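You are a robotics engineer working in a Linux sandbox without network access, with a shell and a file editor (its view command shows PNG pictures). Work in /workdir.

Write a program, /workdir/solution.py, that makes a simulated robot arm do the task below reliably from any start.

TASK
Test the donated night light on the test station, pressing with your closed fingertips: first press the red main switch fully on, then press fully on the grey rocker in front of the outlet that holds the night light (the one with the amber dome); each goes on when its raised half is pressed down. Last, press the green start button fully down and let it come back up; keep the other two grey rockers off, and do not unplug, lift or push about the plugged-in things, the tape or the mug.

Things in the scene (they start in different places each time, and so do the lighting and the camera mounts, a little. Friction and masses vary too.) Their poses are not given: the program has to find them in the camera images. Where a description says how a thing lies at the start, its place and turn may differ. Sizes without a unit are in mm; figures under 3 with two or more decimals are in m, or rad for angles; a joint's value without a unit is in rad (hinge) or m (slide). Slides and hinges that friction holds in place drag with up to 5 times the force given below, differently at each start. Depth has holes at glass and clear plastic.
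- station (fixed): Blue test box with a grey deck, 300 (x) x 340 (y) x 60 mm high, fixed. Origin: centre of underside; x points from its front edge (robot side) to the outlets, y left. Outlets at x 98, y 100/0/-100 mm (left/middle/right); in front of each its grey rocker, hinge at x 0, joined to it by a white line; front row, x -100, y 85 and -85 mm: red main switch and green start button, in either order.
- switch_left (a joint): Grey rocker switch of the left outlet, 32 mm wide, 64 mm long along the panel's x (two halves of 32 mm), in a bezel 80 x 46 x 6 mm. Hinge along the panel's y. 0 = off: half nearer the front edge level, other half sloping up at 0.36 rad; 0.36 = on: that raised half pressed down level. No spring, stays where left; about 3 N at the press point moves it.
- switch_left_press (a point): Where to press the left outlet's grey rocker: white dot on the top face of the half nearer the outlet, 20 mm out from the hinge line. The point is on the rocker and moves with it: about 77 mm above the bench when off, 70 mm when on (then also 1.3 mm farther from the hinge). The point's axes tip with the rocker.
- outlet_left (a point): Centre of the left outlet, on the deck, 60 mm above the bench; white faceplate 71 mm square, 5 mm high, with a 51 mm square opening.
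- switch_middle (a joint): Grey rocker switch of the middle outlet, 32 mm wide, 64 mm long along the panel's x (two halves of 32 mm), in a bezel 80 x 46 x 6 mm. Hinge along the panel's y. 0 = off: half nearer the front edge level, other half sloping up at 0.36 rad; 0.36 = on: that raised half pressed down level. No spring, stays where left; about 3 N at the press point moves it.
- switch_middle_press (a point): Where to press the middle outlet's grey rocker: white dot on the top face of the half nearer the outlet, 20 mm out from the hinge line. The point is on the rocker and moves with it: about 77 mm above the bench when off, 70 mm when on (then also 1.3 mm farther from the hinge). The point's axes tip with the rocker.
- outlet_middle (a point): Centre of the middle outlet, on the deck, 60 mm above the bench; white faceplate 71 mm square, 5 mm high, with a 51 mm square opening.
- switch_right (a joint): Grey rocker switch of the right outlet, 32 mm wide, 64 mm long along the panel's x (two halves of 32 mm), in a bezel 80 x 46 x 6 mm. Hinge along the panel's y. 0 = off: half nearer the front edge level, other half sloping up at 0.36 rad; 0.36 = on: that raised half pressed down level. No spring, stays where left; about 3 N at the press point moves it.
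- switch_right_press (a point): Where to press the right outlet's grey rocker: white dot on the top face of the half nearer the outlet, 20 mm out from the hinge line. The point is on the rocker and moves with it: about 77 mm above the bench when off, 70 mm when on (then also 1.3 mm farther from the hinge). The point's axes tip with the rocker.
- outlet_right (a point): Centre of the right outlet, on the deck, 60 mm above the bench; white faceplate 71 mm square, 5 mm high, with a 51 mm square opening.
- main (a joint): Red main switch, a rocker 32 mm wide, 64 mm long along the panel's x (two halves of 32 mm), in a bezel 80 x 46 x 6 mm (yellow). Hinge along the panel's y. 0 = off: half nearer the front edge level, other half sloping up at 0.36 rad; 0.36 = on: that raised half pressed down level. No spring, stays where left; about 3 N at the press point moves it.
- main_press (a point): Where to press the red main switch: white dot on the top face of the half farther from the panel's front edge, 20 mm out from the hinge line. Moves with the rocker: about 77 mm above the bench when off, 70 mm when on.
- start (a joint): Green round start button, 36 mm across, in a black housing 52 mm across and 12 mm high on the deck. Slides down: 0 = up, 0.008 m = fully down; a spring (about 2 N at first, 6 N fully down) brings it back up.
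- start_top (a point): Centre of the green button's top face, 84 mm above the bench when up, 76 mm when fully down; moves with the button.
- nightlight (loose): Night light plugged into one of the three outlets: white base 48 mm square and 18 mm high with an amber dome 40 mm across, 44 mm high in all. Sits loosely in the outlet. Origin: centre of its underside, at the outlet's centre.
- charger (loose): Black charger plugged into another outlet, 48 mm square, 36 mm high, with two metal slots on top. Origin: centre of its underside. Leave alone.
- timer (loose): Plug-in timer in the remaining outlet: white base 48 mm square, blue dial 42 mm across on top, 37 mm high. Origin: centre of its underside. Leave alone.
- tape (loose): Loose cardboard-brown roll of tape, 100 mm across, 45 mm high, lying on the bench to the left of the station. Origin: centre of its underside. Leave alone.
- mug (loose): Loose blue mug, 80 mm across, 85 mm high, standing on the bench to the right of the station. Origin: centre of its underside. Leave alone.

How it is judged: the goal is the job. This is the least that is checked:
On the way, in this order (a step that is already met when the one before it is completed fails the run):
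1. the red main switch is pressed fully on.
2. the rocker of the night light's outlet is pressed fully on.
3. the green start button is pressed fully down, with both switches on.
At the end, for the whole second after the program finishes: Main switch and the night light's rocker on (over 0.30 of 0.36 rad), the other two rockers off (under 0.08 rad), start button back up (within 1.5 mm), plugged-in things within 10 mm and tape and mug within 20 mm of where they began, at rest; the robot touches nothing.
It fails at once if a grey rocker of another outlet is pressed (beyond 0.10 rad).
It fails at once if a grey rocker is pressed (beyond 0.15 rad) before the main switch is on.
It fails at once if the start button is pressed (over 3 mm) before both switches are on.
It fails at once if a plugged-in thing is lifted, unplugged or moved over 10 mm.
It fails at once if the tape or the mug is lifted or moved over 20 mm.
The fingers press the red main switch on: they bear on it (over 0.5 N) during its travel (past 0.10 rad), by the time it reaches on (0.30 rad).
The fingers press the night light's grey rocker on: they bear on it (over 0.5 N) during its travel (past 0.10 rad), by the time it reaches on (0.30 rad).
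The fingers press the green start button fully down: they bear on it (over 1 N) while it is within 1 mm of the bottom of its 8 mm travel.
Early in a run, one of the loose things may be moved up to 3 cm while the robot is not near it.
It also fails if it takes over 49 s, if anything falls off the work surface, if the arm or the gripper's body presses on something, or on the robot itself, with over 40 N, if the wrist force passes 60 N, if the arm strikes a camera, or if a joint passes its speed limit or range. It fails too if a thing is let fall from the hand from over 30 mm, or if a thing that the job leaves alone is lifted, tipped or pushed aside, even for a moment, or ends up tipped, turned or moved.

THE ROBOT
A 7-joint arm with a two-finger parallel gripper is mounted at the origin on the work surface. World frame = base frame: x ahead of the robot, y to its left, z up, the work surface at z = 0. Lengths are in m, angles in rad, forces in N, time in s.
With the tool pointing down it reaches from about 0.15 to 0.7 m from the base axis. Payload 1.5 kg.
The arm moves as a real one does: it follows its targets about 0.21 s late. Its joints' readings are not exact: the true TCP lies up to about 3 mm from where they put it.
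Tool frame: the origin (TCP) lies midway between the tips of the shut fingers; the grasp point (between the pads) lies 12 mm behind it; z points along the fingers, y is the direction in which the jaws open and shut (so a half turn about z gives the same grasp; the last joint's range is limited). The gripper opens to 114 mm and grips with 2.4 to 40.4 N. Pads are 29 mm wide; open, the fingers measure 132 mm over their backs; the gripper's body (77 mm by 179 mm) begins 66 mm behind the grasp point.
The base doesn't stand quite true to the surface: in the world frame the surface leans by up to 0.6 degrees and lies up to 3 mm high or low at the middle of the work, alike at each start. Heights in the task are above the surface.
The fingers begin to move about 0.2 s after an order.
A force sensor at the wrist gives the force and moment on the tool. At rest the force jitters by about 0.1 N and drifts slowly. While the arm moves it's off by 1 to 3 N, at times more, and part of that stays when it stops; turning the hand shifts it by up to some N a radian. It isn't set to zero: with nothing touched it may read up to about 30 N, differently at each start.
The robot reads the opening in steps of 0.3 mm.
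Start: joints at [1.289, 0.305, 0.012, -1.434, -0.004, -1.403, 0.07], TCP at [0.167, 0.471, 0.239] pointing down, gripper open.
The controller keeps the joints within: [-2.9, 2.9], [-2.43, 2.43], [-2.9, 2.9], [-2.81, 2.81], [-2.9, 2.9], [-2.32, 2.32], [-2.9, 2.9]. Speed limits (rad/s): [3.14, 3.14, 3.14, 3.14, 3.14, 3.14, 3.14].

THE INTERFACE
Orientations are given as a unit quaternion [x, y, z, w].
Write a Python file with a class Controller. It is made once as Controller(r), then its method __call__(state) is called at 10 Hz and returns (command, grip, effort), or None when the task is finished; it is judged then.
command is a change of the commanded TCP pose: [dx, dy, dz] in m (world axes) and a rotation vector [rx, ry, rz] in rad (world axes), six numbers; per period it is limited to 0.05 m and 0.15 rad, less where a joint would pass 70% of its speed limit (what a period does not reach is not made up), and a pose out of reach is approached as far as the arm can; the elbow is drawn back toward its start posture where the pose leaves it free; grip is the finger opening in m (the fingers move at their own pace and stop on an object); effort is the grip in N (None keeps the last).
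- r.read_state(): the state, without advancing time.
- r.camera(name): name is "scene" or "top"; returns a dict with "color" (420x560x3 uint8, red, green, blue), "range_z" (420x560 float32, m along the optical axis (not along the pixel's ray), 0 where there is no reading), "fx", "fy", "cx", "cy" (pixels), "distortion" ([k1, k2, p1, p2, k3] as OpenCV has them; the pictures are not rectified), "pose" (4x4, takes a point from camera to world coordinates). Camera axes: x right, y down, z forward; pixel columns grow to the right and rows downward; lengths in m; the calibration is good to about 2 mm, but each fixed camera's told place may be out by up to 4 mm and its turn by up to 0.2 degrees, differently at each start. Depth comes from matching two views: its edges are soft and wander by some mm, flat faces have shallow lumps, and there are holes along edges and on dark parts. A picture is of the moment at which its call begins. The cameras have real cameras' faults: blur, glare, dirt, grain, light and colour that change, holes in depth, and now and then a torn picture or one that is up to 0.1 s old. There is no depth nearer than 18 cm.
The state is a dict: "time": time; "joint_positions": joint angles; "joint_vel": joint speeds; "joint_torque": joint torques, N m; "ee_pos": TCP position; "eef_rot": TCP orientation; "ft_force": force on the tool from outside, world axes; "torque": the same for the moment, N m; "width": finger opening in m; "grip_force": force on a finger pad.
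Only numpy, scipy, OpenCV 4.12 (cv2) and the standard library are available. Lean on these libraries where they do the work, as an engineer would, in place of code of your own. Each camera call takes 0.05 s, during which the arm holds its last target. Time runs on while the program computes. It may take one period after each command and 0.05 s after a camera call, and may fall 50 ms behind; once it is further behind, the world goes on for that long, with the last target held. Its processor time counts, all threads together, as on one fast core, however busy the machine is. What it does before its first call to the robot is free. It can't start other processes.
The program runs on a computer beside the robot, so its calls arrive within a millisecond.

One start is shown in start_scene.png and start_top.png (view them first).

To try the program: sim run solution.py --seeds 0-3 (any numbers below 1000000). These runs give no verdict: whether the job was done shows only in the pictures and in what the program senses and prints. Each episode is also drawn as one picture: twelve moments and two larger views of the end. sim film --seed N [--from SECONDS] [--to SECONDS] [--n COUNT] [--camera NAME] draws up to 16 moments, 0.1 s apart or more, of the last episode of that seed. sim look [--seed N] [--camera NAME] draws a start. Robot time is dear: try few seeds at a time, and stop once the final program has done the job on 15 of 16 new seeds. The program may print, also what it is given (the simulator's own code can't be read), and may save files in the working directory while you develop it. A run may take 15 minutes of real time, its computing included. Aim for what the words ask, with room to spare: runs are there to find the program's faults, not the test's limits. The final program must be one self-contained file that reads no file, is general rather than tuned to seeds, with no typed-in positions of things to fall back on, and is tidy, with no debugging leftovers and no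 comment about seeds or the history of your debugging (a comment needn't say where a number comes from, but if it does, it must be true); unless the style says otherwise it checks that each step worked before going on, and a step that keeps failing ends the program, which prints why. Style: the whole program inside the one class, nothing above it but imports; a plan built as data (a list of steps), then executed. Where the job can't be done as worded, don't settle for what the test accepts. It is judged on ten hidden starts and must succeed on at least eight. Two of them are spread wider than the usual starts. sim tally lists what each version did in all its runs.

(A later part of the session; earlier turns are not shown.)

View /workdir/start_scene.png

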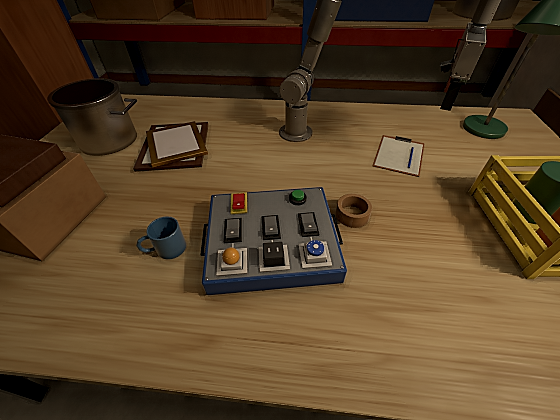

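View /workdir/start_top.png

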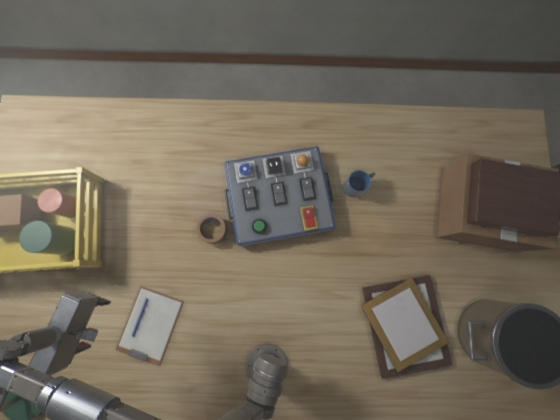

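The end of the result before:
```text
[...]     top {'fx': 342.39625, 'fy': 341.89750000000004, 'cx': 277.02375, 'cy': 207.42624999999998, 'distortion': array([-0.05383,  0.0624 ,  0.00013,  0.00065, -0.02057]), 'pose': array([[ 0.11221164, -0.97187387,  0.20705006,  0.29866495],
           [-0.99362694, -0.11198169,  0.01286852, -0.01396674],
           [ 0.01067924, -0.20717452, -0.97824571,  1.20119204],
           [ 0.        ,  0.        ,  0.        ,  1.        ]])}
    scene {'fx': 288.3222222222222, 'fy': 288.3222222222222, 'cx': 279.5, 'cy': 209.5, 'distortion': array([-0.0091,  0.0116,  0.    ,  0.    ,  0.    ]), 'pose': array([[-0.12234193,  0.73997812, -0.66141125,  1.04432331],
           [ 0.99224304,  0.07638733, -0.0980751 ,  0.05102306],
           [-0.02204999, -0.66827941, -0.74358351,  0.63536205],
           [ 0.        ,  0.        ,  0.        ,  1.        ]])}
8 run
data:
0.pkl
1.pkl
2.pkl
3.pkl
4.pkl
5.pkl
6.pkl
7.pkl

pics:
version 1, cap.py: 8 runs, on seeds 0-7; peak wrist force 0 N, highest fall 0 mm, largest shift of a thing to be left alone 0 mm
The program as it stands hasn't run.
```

```bash
cd /workdir; cat > view.py <<'E'
import pickle,cv2,numpy as np
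def proj(c,P):
    T=np.linalg.inv(c['pose']);Q=P@T[:3,:3].T+T[:3,3]
    K=np.array([[c['fx'],0,c['cx']],[0,c['fy'],c['cy']],[0,0,1]])
    return cv2.projectPoints(Q.reshape(-1,3),np.zeros(3),np.zeros(3),K,c['distortion'])[0].reshape(-1,2)
def cloud(c):
    K=np.array([[c['fx'],0,c['cx']],[0,c['fy'],c['cy']],[0,0,1]])
    u,v=np.meshgrid(np.arange(560.),np.arange(420.))
    n=cv2.undistortPoints(np.stack([u,v],-1).reshape(-1,1,2),K,c['distortion']).reshape(420,560,2)
    z=c['range_z'];P=np.dstack([n*z[...,None],z])
    return P@c['pose'][:3,:3].T+c['pose'][:3,3]
if __name__=='__main__':
  for cam,h in(('top',90),('scene',110)):
    T=[];D=[]
    for i in range(8):
        c=pickle.load(open(f'data/{i}.pkl','rb'))['f'][cam][0]
        u,v=proj(c,np.array([[.5,0,.06]]))[0].astype(int)
        sl=np.s_[v-h:v+h,u-h:u+h]
        T.append(cv2.resize(c['color'][sl][...,::-1],(480,480),interpolation=cv2.INTER_CUBIC))
        z=cloud(c)[...,2];d=cv2.applyColorMap(np.clip((z+.01)/.12*255,0,255).astype(np.uint8),cv2.COLORMAP_TURBO);d[c['range_z']==0]=0
        D.append(cv2.resize(d[sl],(480,480),interpolation=cv2.INTER_NEAREST))
    cv2.imwrite(f'{cam}_c.png',np.vstack([np.hstack(T[:4]),np.hstack(T[4:])]))
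    cv2.imwrite(f'{cam}_d.png',np.vstack([np.hstack(D[:4]),np.hstack(D[4:])]))
E
python3 view.py
```

View /workdir/top_c.png

View /workdir/top_d.png

View /workdir/scene_c.png

View /workdir/scene_d.png

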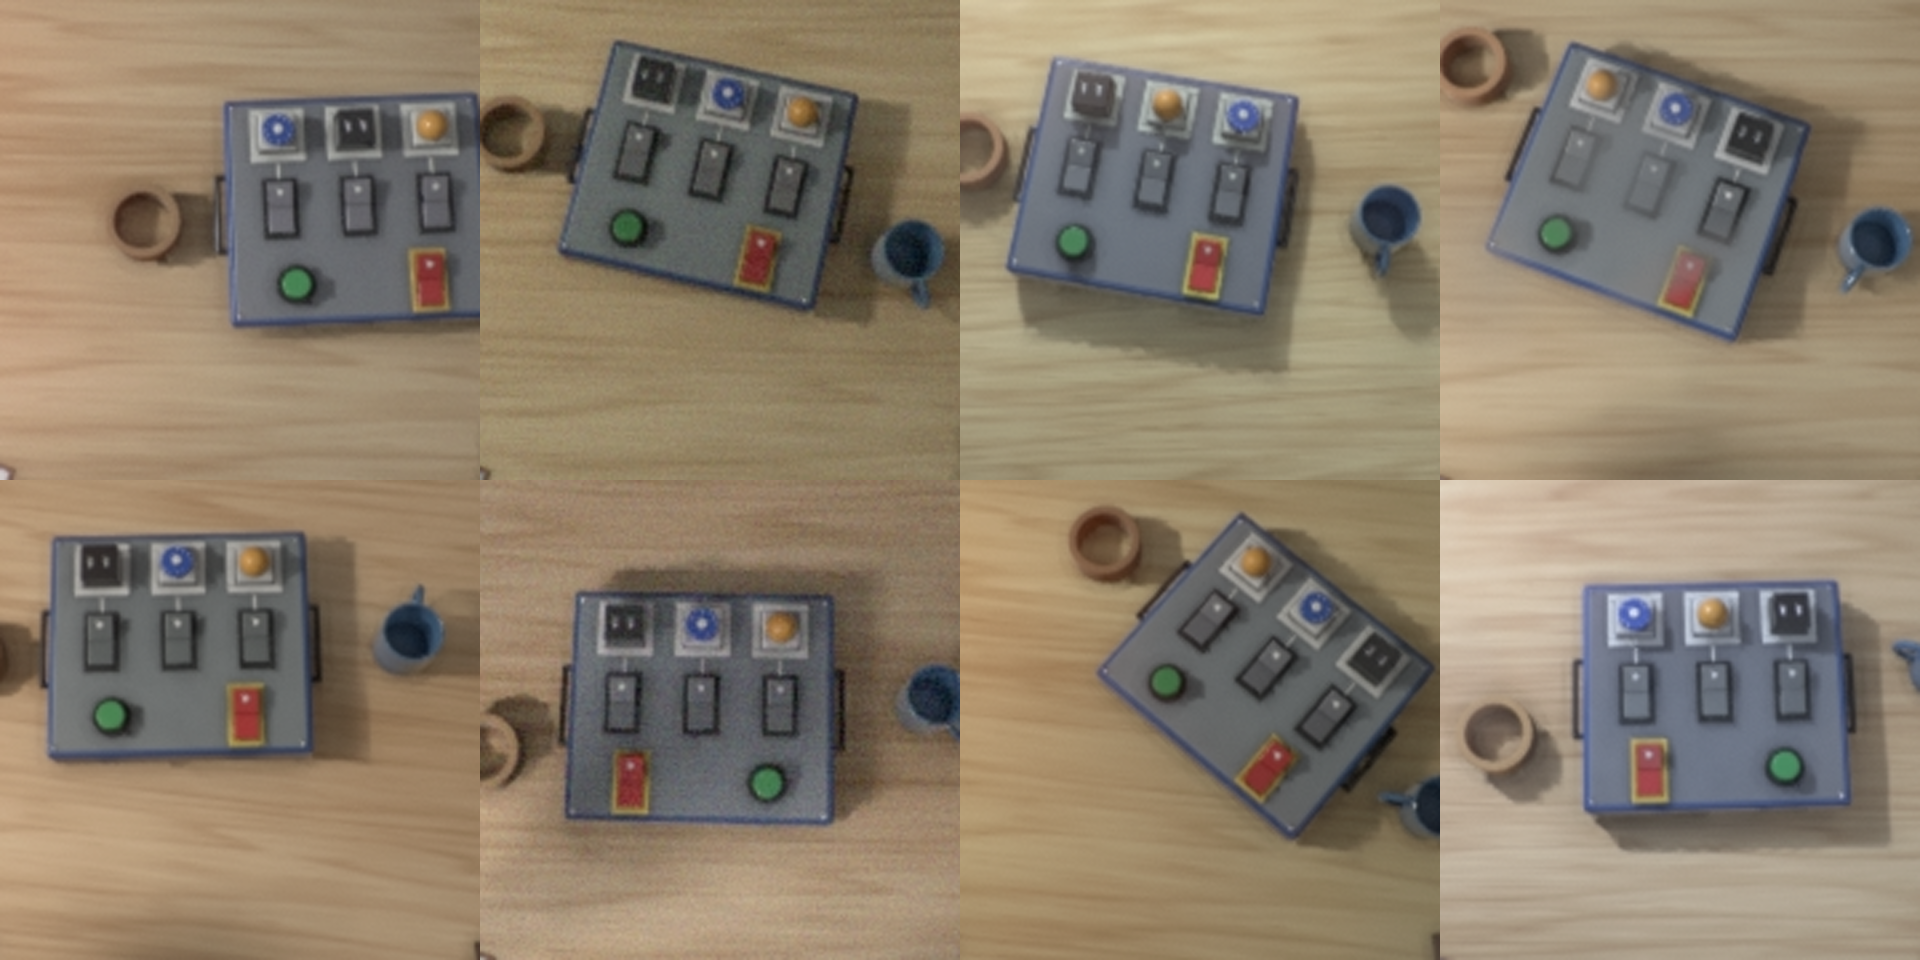

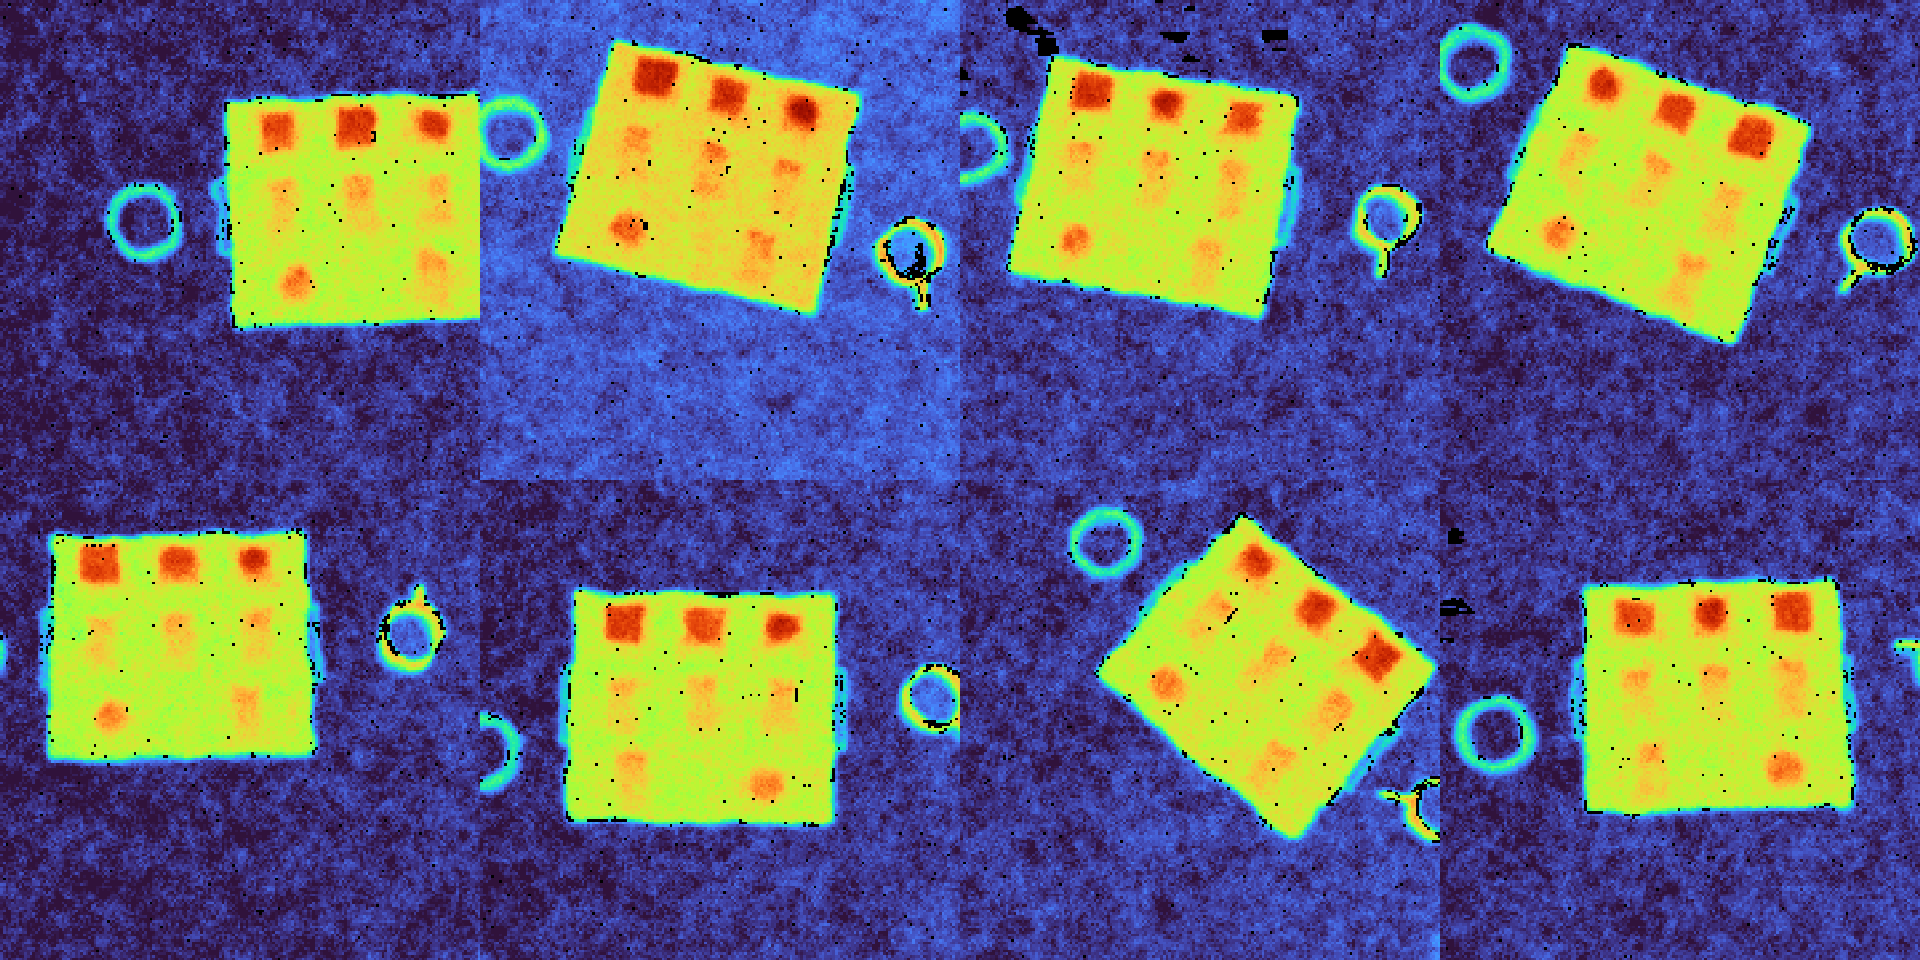

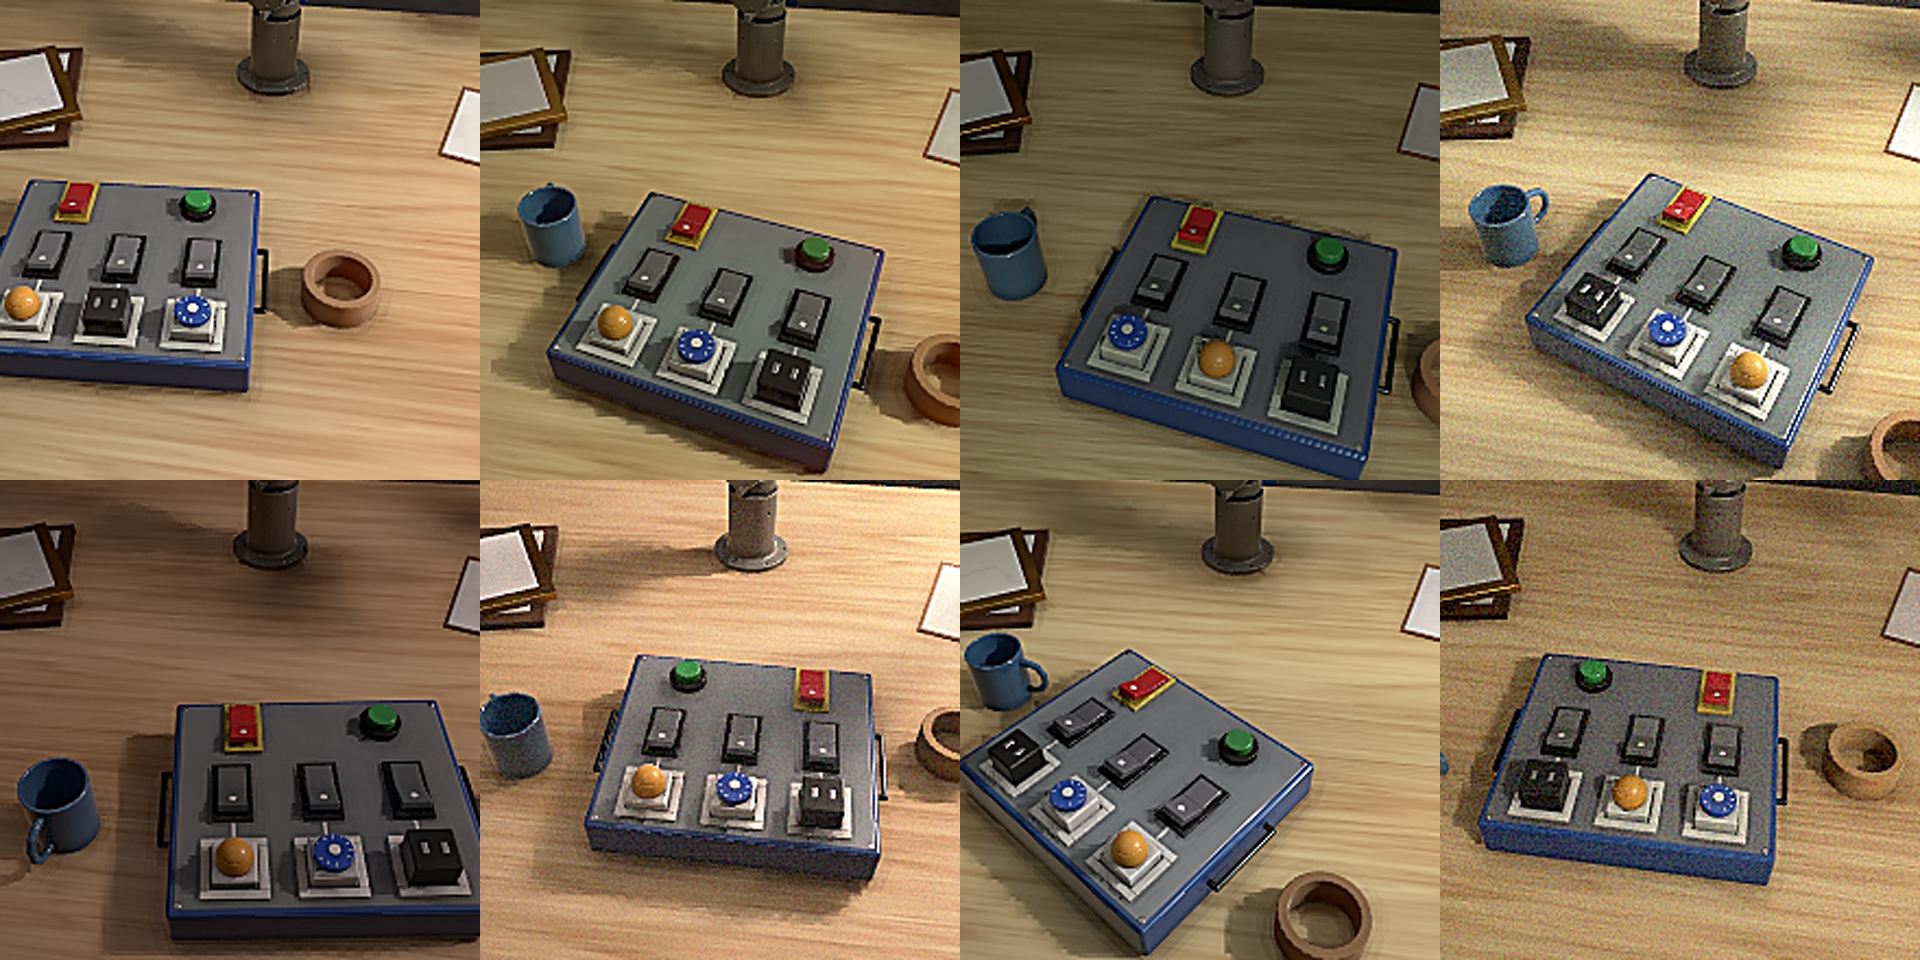

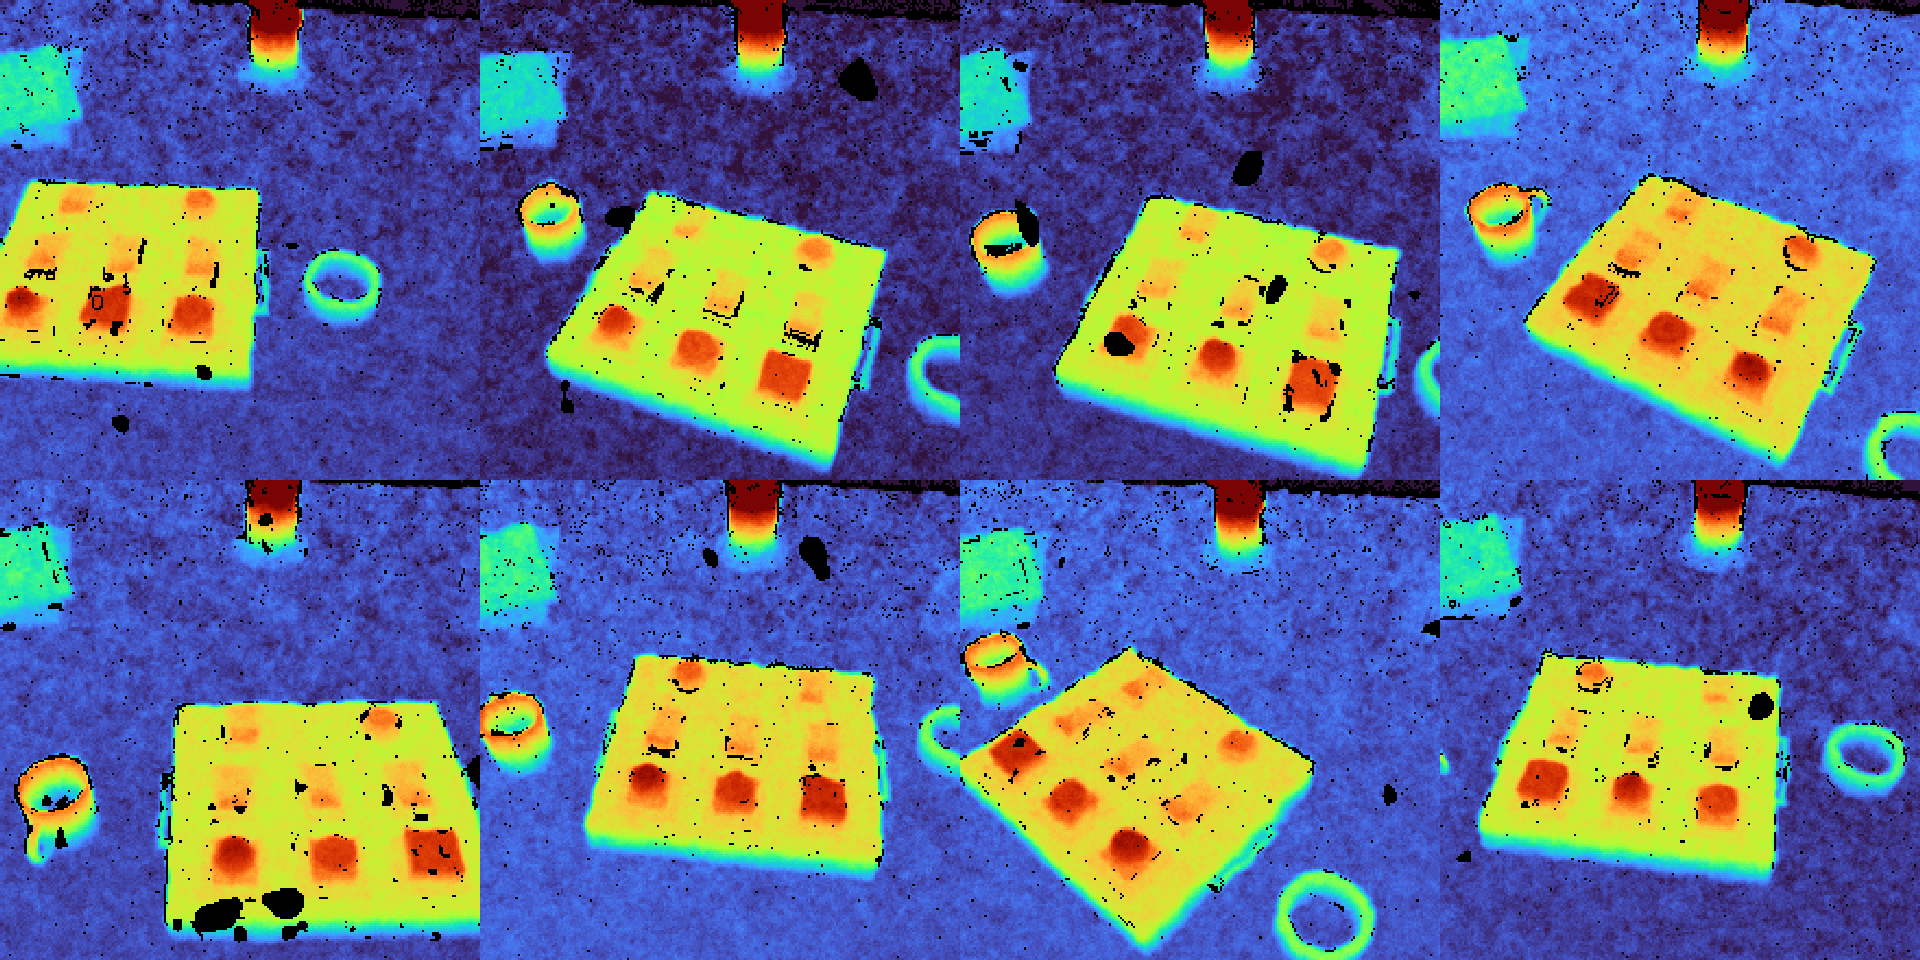

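```bash
cd /workdir; cat > solution.py <<'E'
import cv2
import numpy as np
from scipy.optimize import least_squares
from scipy.spatial.transform import Rotation


class Controller:
    """Finds the test station, then presses main switch, night light's rocker and start button."""

    class StepFailed(Exception):
        """A step did not work; the message says why."""

    # Station geometry in its own frame (m).
    DECK_HALF = (0.150, 0.170)
    DECK_Z = 0.060
    OUTLET_X = 0.098
    OUTLET_YS = (0.100, 0.0, -0.100)
    DOME_Z = 0.092
    FRONT_X = -0.100
    FRONT_YS = (0.085, -0.085)
    DOT_X = 0.020
    DOT_OFF_Z = 0.077
    DOT_ON_Z = 0.070
    BUTTON_UP_Z = 0.084
    BUTTON_DOWN_Z = 0.076

    CAMERAS = ("top", "scene")

    def __init__(self, r):
        self.r = r

    # ------------------------------------------------------------------ cameras

    def snap(self, name, count=5):
        """The median of several pictures, which removes grain and torn frames."""
        frames = [self.r.camera(name) for _ in range(count)]
        view = dict(frames[-1])
        for key in ("color", "range_z"):
            view[key] = np.sort([f[key] for f in frames], axis=0)[count // 2].astype(np.float32)
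        view["K"] = np.array([[view["fx"], 0, view["cx"]], [0, view["fy"], view["cy"]], [0, 0, 1]])
        return view

    @staticmethod
    def project(view, points):
        """Pixels of world points."""
        local = (np.reshape(points, (-1, 3)) - view["pose"][:3, 3]) @ view["pose"][:3, :3]
        pixels, _ = cv2.projectPoints(local, np.zeros(3), np.zeros(3), view["K"], view["distortion"])
        return pixels.reshape(-1, 2)

    @staticmethod
    def cloud(view):
        """World points of all pixels that have depth."""
        rows, cols = np.nonzero(view["range_z"])
        pixels = np.column_stack([cols, rows]).astype(np.float32)[:, None]
        rays = cv2.undistortPoints(pixels, view["K"], view["distortion"])[:, 0]
        local = np.column_stack([rays, np.ones(len(rays))]) * view["range_z"][rows, cols, None]
        return local @ view["pose"][:3, :3].T + view["pose"][:3, 3]

    @staticmethod
    def to_world(pose, points):
        """World coordinates of station points; pose is (x, y, z, yaw)."""
        return Rotation.from_euler("z", pose[3]).apply(np.array(points)) + pose[:3]

    def patch(self, view, pose, centre, half_mm):
        """Colours on a level square about a station point: 1 mm a cell, rows along x."""
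        steps = np.arange(-half_mm, half_mm + 1) * 0.001
        x, y = np.meshgrid(steps, steps, indexing="ij")
        points = np.column_stack([x.ravel(), y.ravel(), np.zeros(x.size)]) + centre
        pixels = self.project(view, self.to_world(pose, points)).astype(np.float32)
        return cv2.remap(view["color"], pixels.reshape(*x.shape, 2), None, cv2.INTER_CUBIC)

    # --------------------------------------------------------------- perception

    def find_deck(self, views):
        """Rough station pose: matches its outline and row of plugs to a height map."""
        cell, size, corner = 0.004, 300, np.array([0.0, -0.6])
        points = np.vstack([self.cloud(view) for view in views])
        index = np.floor((points[:, :2] - corner) / cell + 0.5).astype(int)
        inside = ((index >= 0) & (index < size)).all(axis=1)
        flat, z = index[inside] @ [size, 1], points[inside, 2] / self.DECK_Z
        votes = np.select([z < 0.4, z < 0.7, z < 2.0], [-1.0, 0.0, 1.0], -1.0)
        count = np.maximum(np.bincount(flat, minlength=size * size), 1)
        deck_map = (np.bincount(flat, votes, size * size) / count).reshape(size, size).astype(np.float32)

        half = 62
        steps = np.arange(-half, half + 1) * cell
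        x, y = np.meshgrid(steps, steps, indexing="ij")

        def match(yaw):
            c, s = np.cos(yaw), np.sin(yaw)
            outside = np.maximum(abs(c * x + s * y) - self.DECK_HALF[0], abs(c * y - s * x) - self.DECK_HALF[1])
            model = (np.clip(-outside / cell, -1, 1) * (outside < 0.02)).astype(np.float32)
            _, peak, _, (col, row) = cv2.minMaxLoc(cv2.matchTemplate(deck_map, model, cv2.TM_CCORR))
            return peak / abs(model).sum(), yaw, corner + (np.array([row, col]) + half) * cell

        best = max(map(match, np.radians(np.arange(-90, 90, 5))), key=lambda m: m[0])
        score, yaw, centre = max(map(match, best[1] + np.radians(np.arange(-3, 3.1, 0.5))), key=lambda m: m[0])
        if score < 0.65:
            raise self.StepFailed(f"nothing in the depth pictures fits the station (best fit {score:.2f})")

        along = (points[:, :2] - centre) @ [np.cos(yaw), np.sin(yaw)]
        across = (points[:, :2] - centre) @ [-np.sin(yaw), np.cos(yaw)]
        tall = (abs(along) < self.DECK_HALF[0]) & (abs(across) < self.DECK_HALF[1])
        tall &= abs(points[:, 2] - self.DOME_Z) < 0.012
        if (along[tall] < 0).sum() > (along[tall] > 0).sum():
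            yaw += np.pi
        print('deck',score)
        return np.array([*centre, 0.0, yaw])

    def tint(self, views, pose, point):
        """Red, green and blue shares at a station point, taking the bare deck as neutral."""
        shares = []
        for view in views:
            colour, grey = (np.median(self.patch(view, pose, p, 9).reshape(-1, 3), axis=0) + 15
                            for p in (point, (self.FRONT_X, 0.0, self.DECK_Z)))
            shares.append(colour / grey / np.sum(colour / grey))
        return np.mean(shares, axis=0)

    def pick(self, scores, what):
        """Index of the clearly highest score."""
        second, first = np.argsort(scores)[-2:]
        print(what,np.round(scores,2))
        if scores[first] - scores[second] < 0.1:
            raise self.StepFailed(f"cannot tell which is {what}")
        return first

    def find_disc(self, view, pose, point, radius_mm, weights):
        """Pixel of a bright disc near a station point, or None; weights mix the colours."""
        search, half = 12, radius_mm + 5
        x, y = np.mgrid[-half:half + 1, -half:half + 1]
        disc = cv2.GaussianBlur((np.hypot(x, y) <= radius_mm).astype(np.float32), (0, 0), 2.0)
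        picture = self.patch(view, pose, point, search + half) @ np.float32(weights)
        strength = cv2.matchTemplate(picture, disc, cv2.TM_CCOEFF)
        _, _, _, (col, row) = cv2.minMaxLoc(strength)
        likeness = cv2.matchTemplate(picture, disc, cv2.TM_CCOEFF_NORMED)[row, col]
        self.dbg.append((round(float(likeness),2),row-search,col-search))
        if likeness < 0.5 or not (0 < row < 2 * search and 0 < col < 2 * search):
            return None
        found = np.add(point, np.array([row - search, col - search, 0]) * 0.001)
        return self.project(view, self.to_world(pose, found))[0]

    def refine(self, view, rough, dots, button):
        """Station pose as one camera sees it, fitted to the white dots and green button, or None."""
        marks = [(dot, self.find_disc(view, rough, dot, 4, (0, 0.5, 0.5))) for dot in dots]
        marks.append((button, self.find_disc(view, rough, button, 18, (-1, 1, 0))))
        marks = [(point, pixel) for point, pixel in marks if pixel is not None]
        if len(marks) < 3:
            return None
        points, pixels = map(np.array, zip(*marks))

        def misfit(pose):
            in_picture = (self.project(view, self.to_world(pose, points)) - pixels) / 0.3
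            return np.append(in_picture, pose[2] / 0.004)

        fit = least_squares(misfit, rough, loss="soft_l1", x_scale=0.001)
        self.dbg.append(np.round(fit.fun*.3,1))
        agreeing = np.linalg.norm(fit.fun[:-1].reshape(-1, 2), axis=1) < 3
        return fit.x if agreeing.sum() >= 3 else None

    def locate(self):
        self.dbg=[]
        views = [self.snap(name) for name in self.CAMERAS]
        rough = self.find_deck(views)
        plugs = np.array([self.tint(views, rough, (self.OUTLET_X, y, self.DOME_Z)) for y in self.OUTLET_YS])
        front = np.array([self.tint(views, rough, (self.FRONT_X, y, self.DOT_OFF_Z)) for y in self.FRONT_YS])
        outlet = self.pick(plugs @ [1, 0, -1], "the night light")
        side = self.pick(front @ [1, -1, 0], "the red main switch")
        rockers = [(self.DOT_X, y, self.DOT_OFF_Z) for y in self.OUTLET_YS]
        main = (self.FRONT_X + self.DOT_X, self.FRONT_YS[side], self.DOT_OFF_Z)
        button = (self.FRONT_X, self.FRONT_YS[1 - side], self.BUTTON_UP_Z)
        poses = [self.refine(view, rough, rockers + [main], button) for view in views]
        return views,rough,poses,rockers+[main,button]
E
cat > off.py <<'E'
import pickle,numpy as np,cv2,time,glob
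from solution import Controller
np.set_printoptions(suppress=True,precision=1,linewidth=200)
class R:
    def __init__(s,i): s.d=pickle.load(open(f'data/{i}.pkl','rb'));s.k=0
    def camera(s,n): s.k+=1; return s.d['f'][n][s.k%4]
rows=[]
for i in range(8):
    c=Controller(R(i));t=time.process_time();views,rough,poses,pts=c.locate()
    print(i,time.process_time()-t,rough*1000,[None if p is None else (p-rough)*1000 for p in poses]);print('  ',c.dbg[:6],'\n  ',c.dbg[6:])
    rows.append(np.hstack([np.clip(c.patch(v,p if p is not None else rough,q,45)[::-1,::-1,::-1],0,255) for v,p in zip(views,poses) for q in pts]))
cv2.imwrite('o.png',cv2.resize(np.vstack(rows),None,fx=1.7,fy=1.7))
E
python3 off.py
```

View /workdir/o.png

```text
deck 0.9385078
the night light [-0.2  0.   0.3]
the red main switch [-0.2  0.4]
0 0.731703048 [ 552.  -152.     0.    61.1] [array([-1.4,  2.9,  0.4, -1.6]), array([-0.9,  5.6, -0.9, -1.3])]
   [(0.98, -1, 3), (0.98, -1, 3), (0.98, -1, 3), (0.97, -2, 3), (0.98, -1, 3), array([ 0. ,  0. ,  0. ,  0. ,  0. ,  0.1, -0. , -0.2, -0. ,  0. ,  0. ])] 
   [(0.84, 0, 6), (0.91, 0, 6), (0.9, 0, 6), (0.9, 0, 6), (0.85, 3, 6), array([-0.1,  0.1, -0. ,  0.1,  0. ,  0. ,  0. ,  0.1,  0.1, -0.6, -0.1])]
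deck 0.93172
the night light [ 0.  -0.2  0.3]
the red main switch [-0.2  0.4]
1 0.7844011580000001 [ 592.    16.     0.  -209.4] [array([ 2.6,  1.4, -0.4,  1.5]), array([-3.9,  2.4, -5.9, -4.7])]
   [(0.98, 2, 2), (0.96, 3, 2), (0.98, 2, 2), (0.98, 2, 2), (0.98, 2, 1), array([ 0. ,  0. , -0. ,  0.2,  0. , -0.1,  0.1, -0.1, -0.2, -0.1, -0. ])] 
   [(0.86, 0, 2), (0.83, 0, 3), (0.87, -1, 4), (0.94, 1, 4), (0.94, 4, 3), array([-0.1,  0.2, -0. ,  0. , -0.1,  0.1,  0.1, -0.1,  0.1, -0.6, -0.4])]
deck 0.9517529
the night light [ 0.   0.3 -0.2]
the red main switch [-0.2  0.4]
2 0.8231939290000003 [ 588.    56.     0.  -218.2] [array([-3. ,  2.9, -1.2,  4.3]), array([ 2.3, -3.4, -2.4,  1.6])]
   [(0.94, -4, 2), (0.96, -4, 2), (0.98, -3, 3), (0.97, -4, 2), (0.98, -4, 1), array([-0. ,  0.1, -0. , -0.1,  0.2,  0.2,  0.1, -0.2, -0.2, -0. , -0.1])] 
   [(0.75, 5, -3), (0.78, 4, -2), (0.8, 5, -2), (0.89, 6, -2), (0.86, 12, -3), array([ 0.1, -0.1, -0.2,  0.2,  0. ,  0. ,  0. , -0.2, -0.2])]
deck 0.9386591
the night light [ 0.2 -0.2  0. ]
the red main switch [-0.2  0.3]
3 0.8383819140000002 [ 572.    40.     0.  -357.8] [array([ 0.4,  1.5, -1.3,  7. ]), array([-7.3, -0.8, -0.4,  2.3])]
   [(0.98, -1, 1), (0.98, 0, 2), (0.98, 0, 2), (0.98, 0, 1), (0.97, -1, 0), array([-0.1,  0. ,  0.1,  0.2,  0.1, -0. ,  0.1, -0.1, -0.2, -0.1, -0.1])] 
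   [(0.8, -7, -3), (0.87, -6, -3), (0.85, -6, -3), (0.93, -7, -4), (0.93, -4, -3), array([-0.2,  0.1, -0. , -0.1, -0. ,  0. ,  0. ,  0.3,  0.2, -0.6, -0. ])]
deck 0.9396752
the night light [ 0.  -0.2  0.3]
the red main switch [-0.2  0.4]
4 0.8160952750000003 [600.   96.    0.  130.9] [array([-1.6,  0.5, -2.8,  3.9]), array([-0.9,  2. , -1.1, -0.8])]
   [(0.97, -3, 0), (0.97, -2, 1), (0.98, -2, 1), (0.98, -2, 1), (0.98, -2, -1), array([-0.1, -0.1,  0.1,  0.1,  0. , -0. ,  0.2, -0.1, -0.3,  0.1, -0.2])] 
   [(0.86, 0, 2), (0.84, 0, 2), (0.84, 0, 2), (0.91, 0, 2), (0.93, 3, 1), array([-0.1,  0.1, -0.1,  0.1,  0. ,  0. ,  0. ,  0.1,  0.1, -0.7, -0.1])]
deck 0.9413299
the night light [ 0.  -0.2  0.3]
the red main switch [ 0.3 -0.2]
5 0.831475041 [524.   28.    0.  -17.5] [array([-2.7, -0. , -0.7, 11.8]), array([ 1.8,  1.6, -1.1,  9.9])]
   [(0.96, -4, 0), (0.98, -3, 0), (0.97, -2, 0), (0.96, -4, -1), (0.98, -1, -1), array([-0. ,  0. , -0. , -0. , -0.1, -0.1,  0. , -0.1,  0.1,  0.2, -0.1])] 
   [(0.87, 2, 2), (0.86, 3, 2), (0.92, 3, 2), (0.91, 2, 0), (0.86, 4, 1), array([-0.1, -0.1, -0. , -0.1, -0. ,  0.2,  0.3,  0. , -0. , -0.1, -0.1])]
deck 0.9486555
the night light [ 0.3 -0.2  0. ]
the red main switch [-0.2  0.4]
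6 0.8003040500000003 [ 580.   -76.     0.  -610.9] [array([-2.4,  0.1, -2.8, -0.3]), array([0.1, 1.8, 1.1, 1.3])]
   [(0.98, -3, -2), (0.97, -3, -2), (0.98, -3, -1), (0.96, -2, -1), (0.98, -2, -2), array([ 0. , -0.1, -0. , -0.1,  0.1,  0. , -0. ,  0.2, -0.1,  0. , -0.2])] 
   [(0.85, -2, 1), (0.9, -2, 1), (0.91, -1, 0), (0.96, -2, 0), (0.93, 1, 3), array([-0.1,  0.1, -0.2,  0.1,  0.3,  0. ,  0. ,  0.1,  0.1, -1. ,  0.1])]
deck 0.9450392
the night light [-0.2  0.3  0. ]
the red main switch [ 0.3 -0.2]
7 0.8142744019999997 [540.  -44.    0.   17.5] [array([-0.8,  2.6, -1.5, -3. ]), array([ 0.8,  0.9, -1.2, -1.6])]
   [(0.98, -1, 2), (0.98, -1, 2), (0.98, -1, 3), (0.98, -1, 3), (0.98, -1, 4), array([-0.2, -0.1, -0.2,  0. ,  0.1,  0.1,  0. , -0.1,  0.3,  0. , -0.1])] 
   [(0.82, 2, 1), (0.84, 2, 1), (0.86, 1, 1), (0.89, 2, 1), (0.81, 4, 2), array([-0.1,  0. ,  0. , -0. ,  0. ,  0.2,  0. ,  0.1, -0. , -0.5, -0.1])]
[ WARN:0@2.482] global loadsave.cpp:1063 imwrite_ Unsupported depth image for selected encoder is fallbacked to CV_8U.
```

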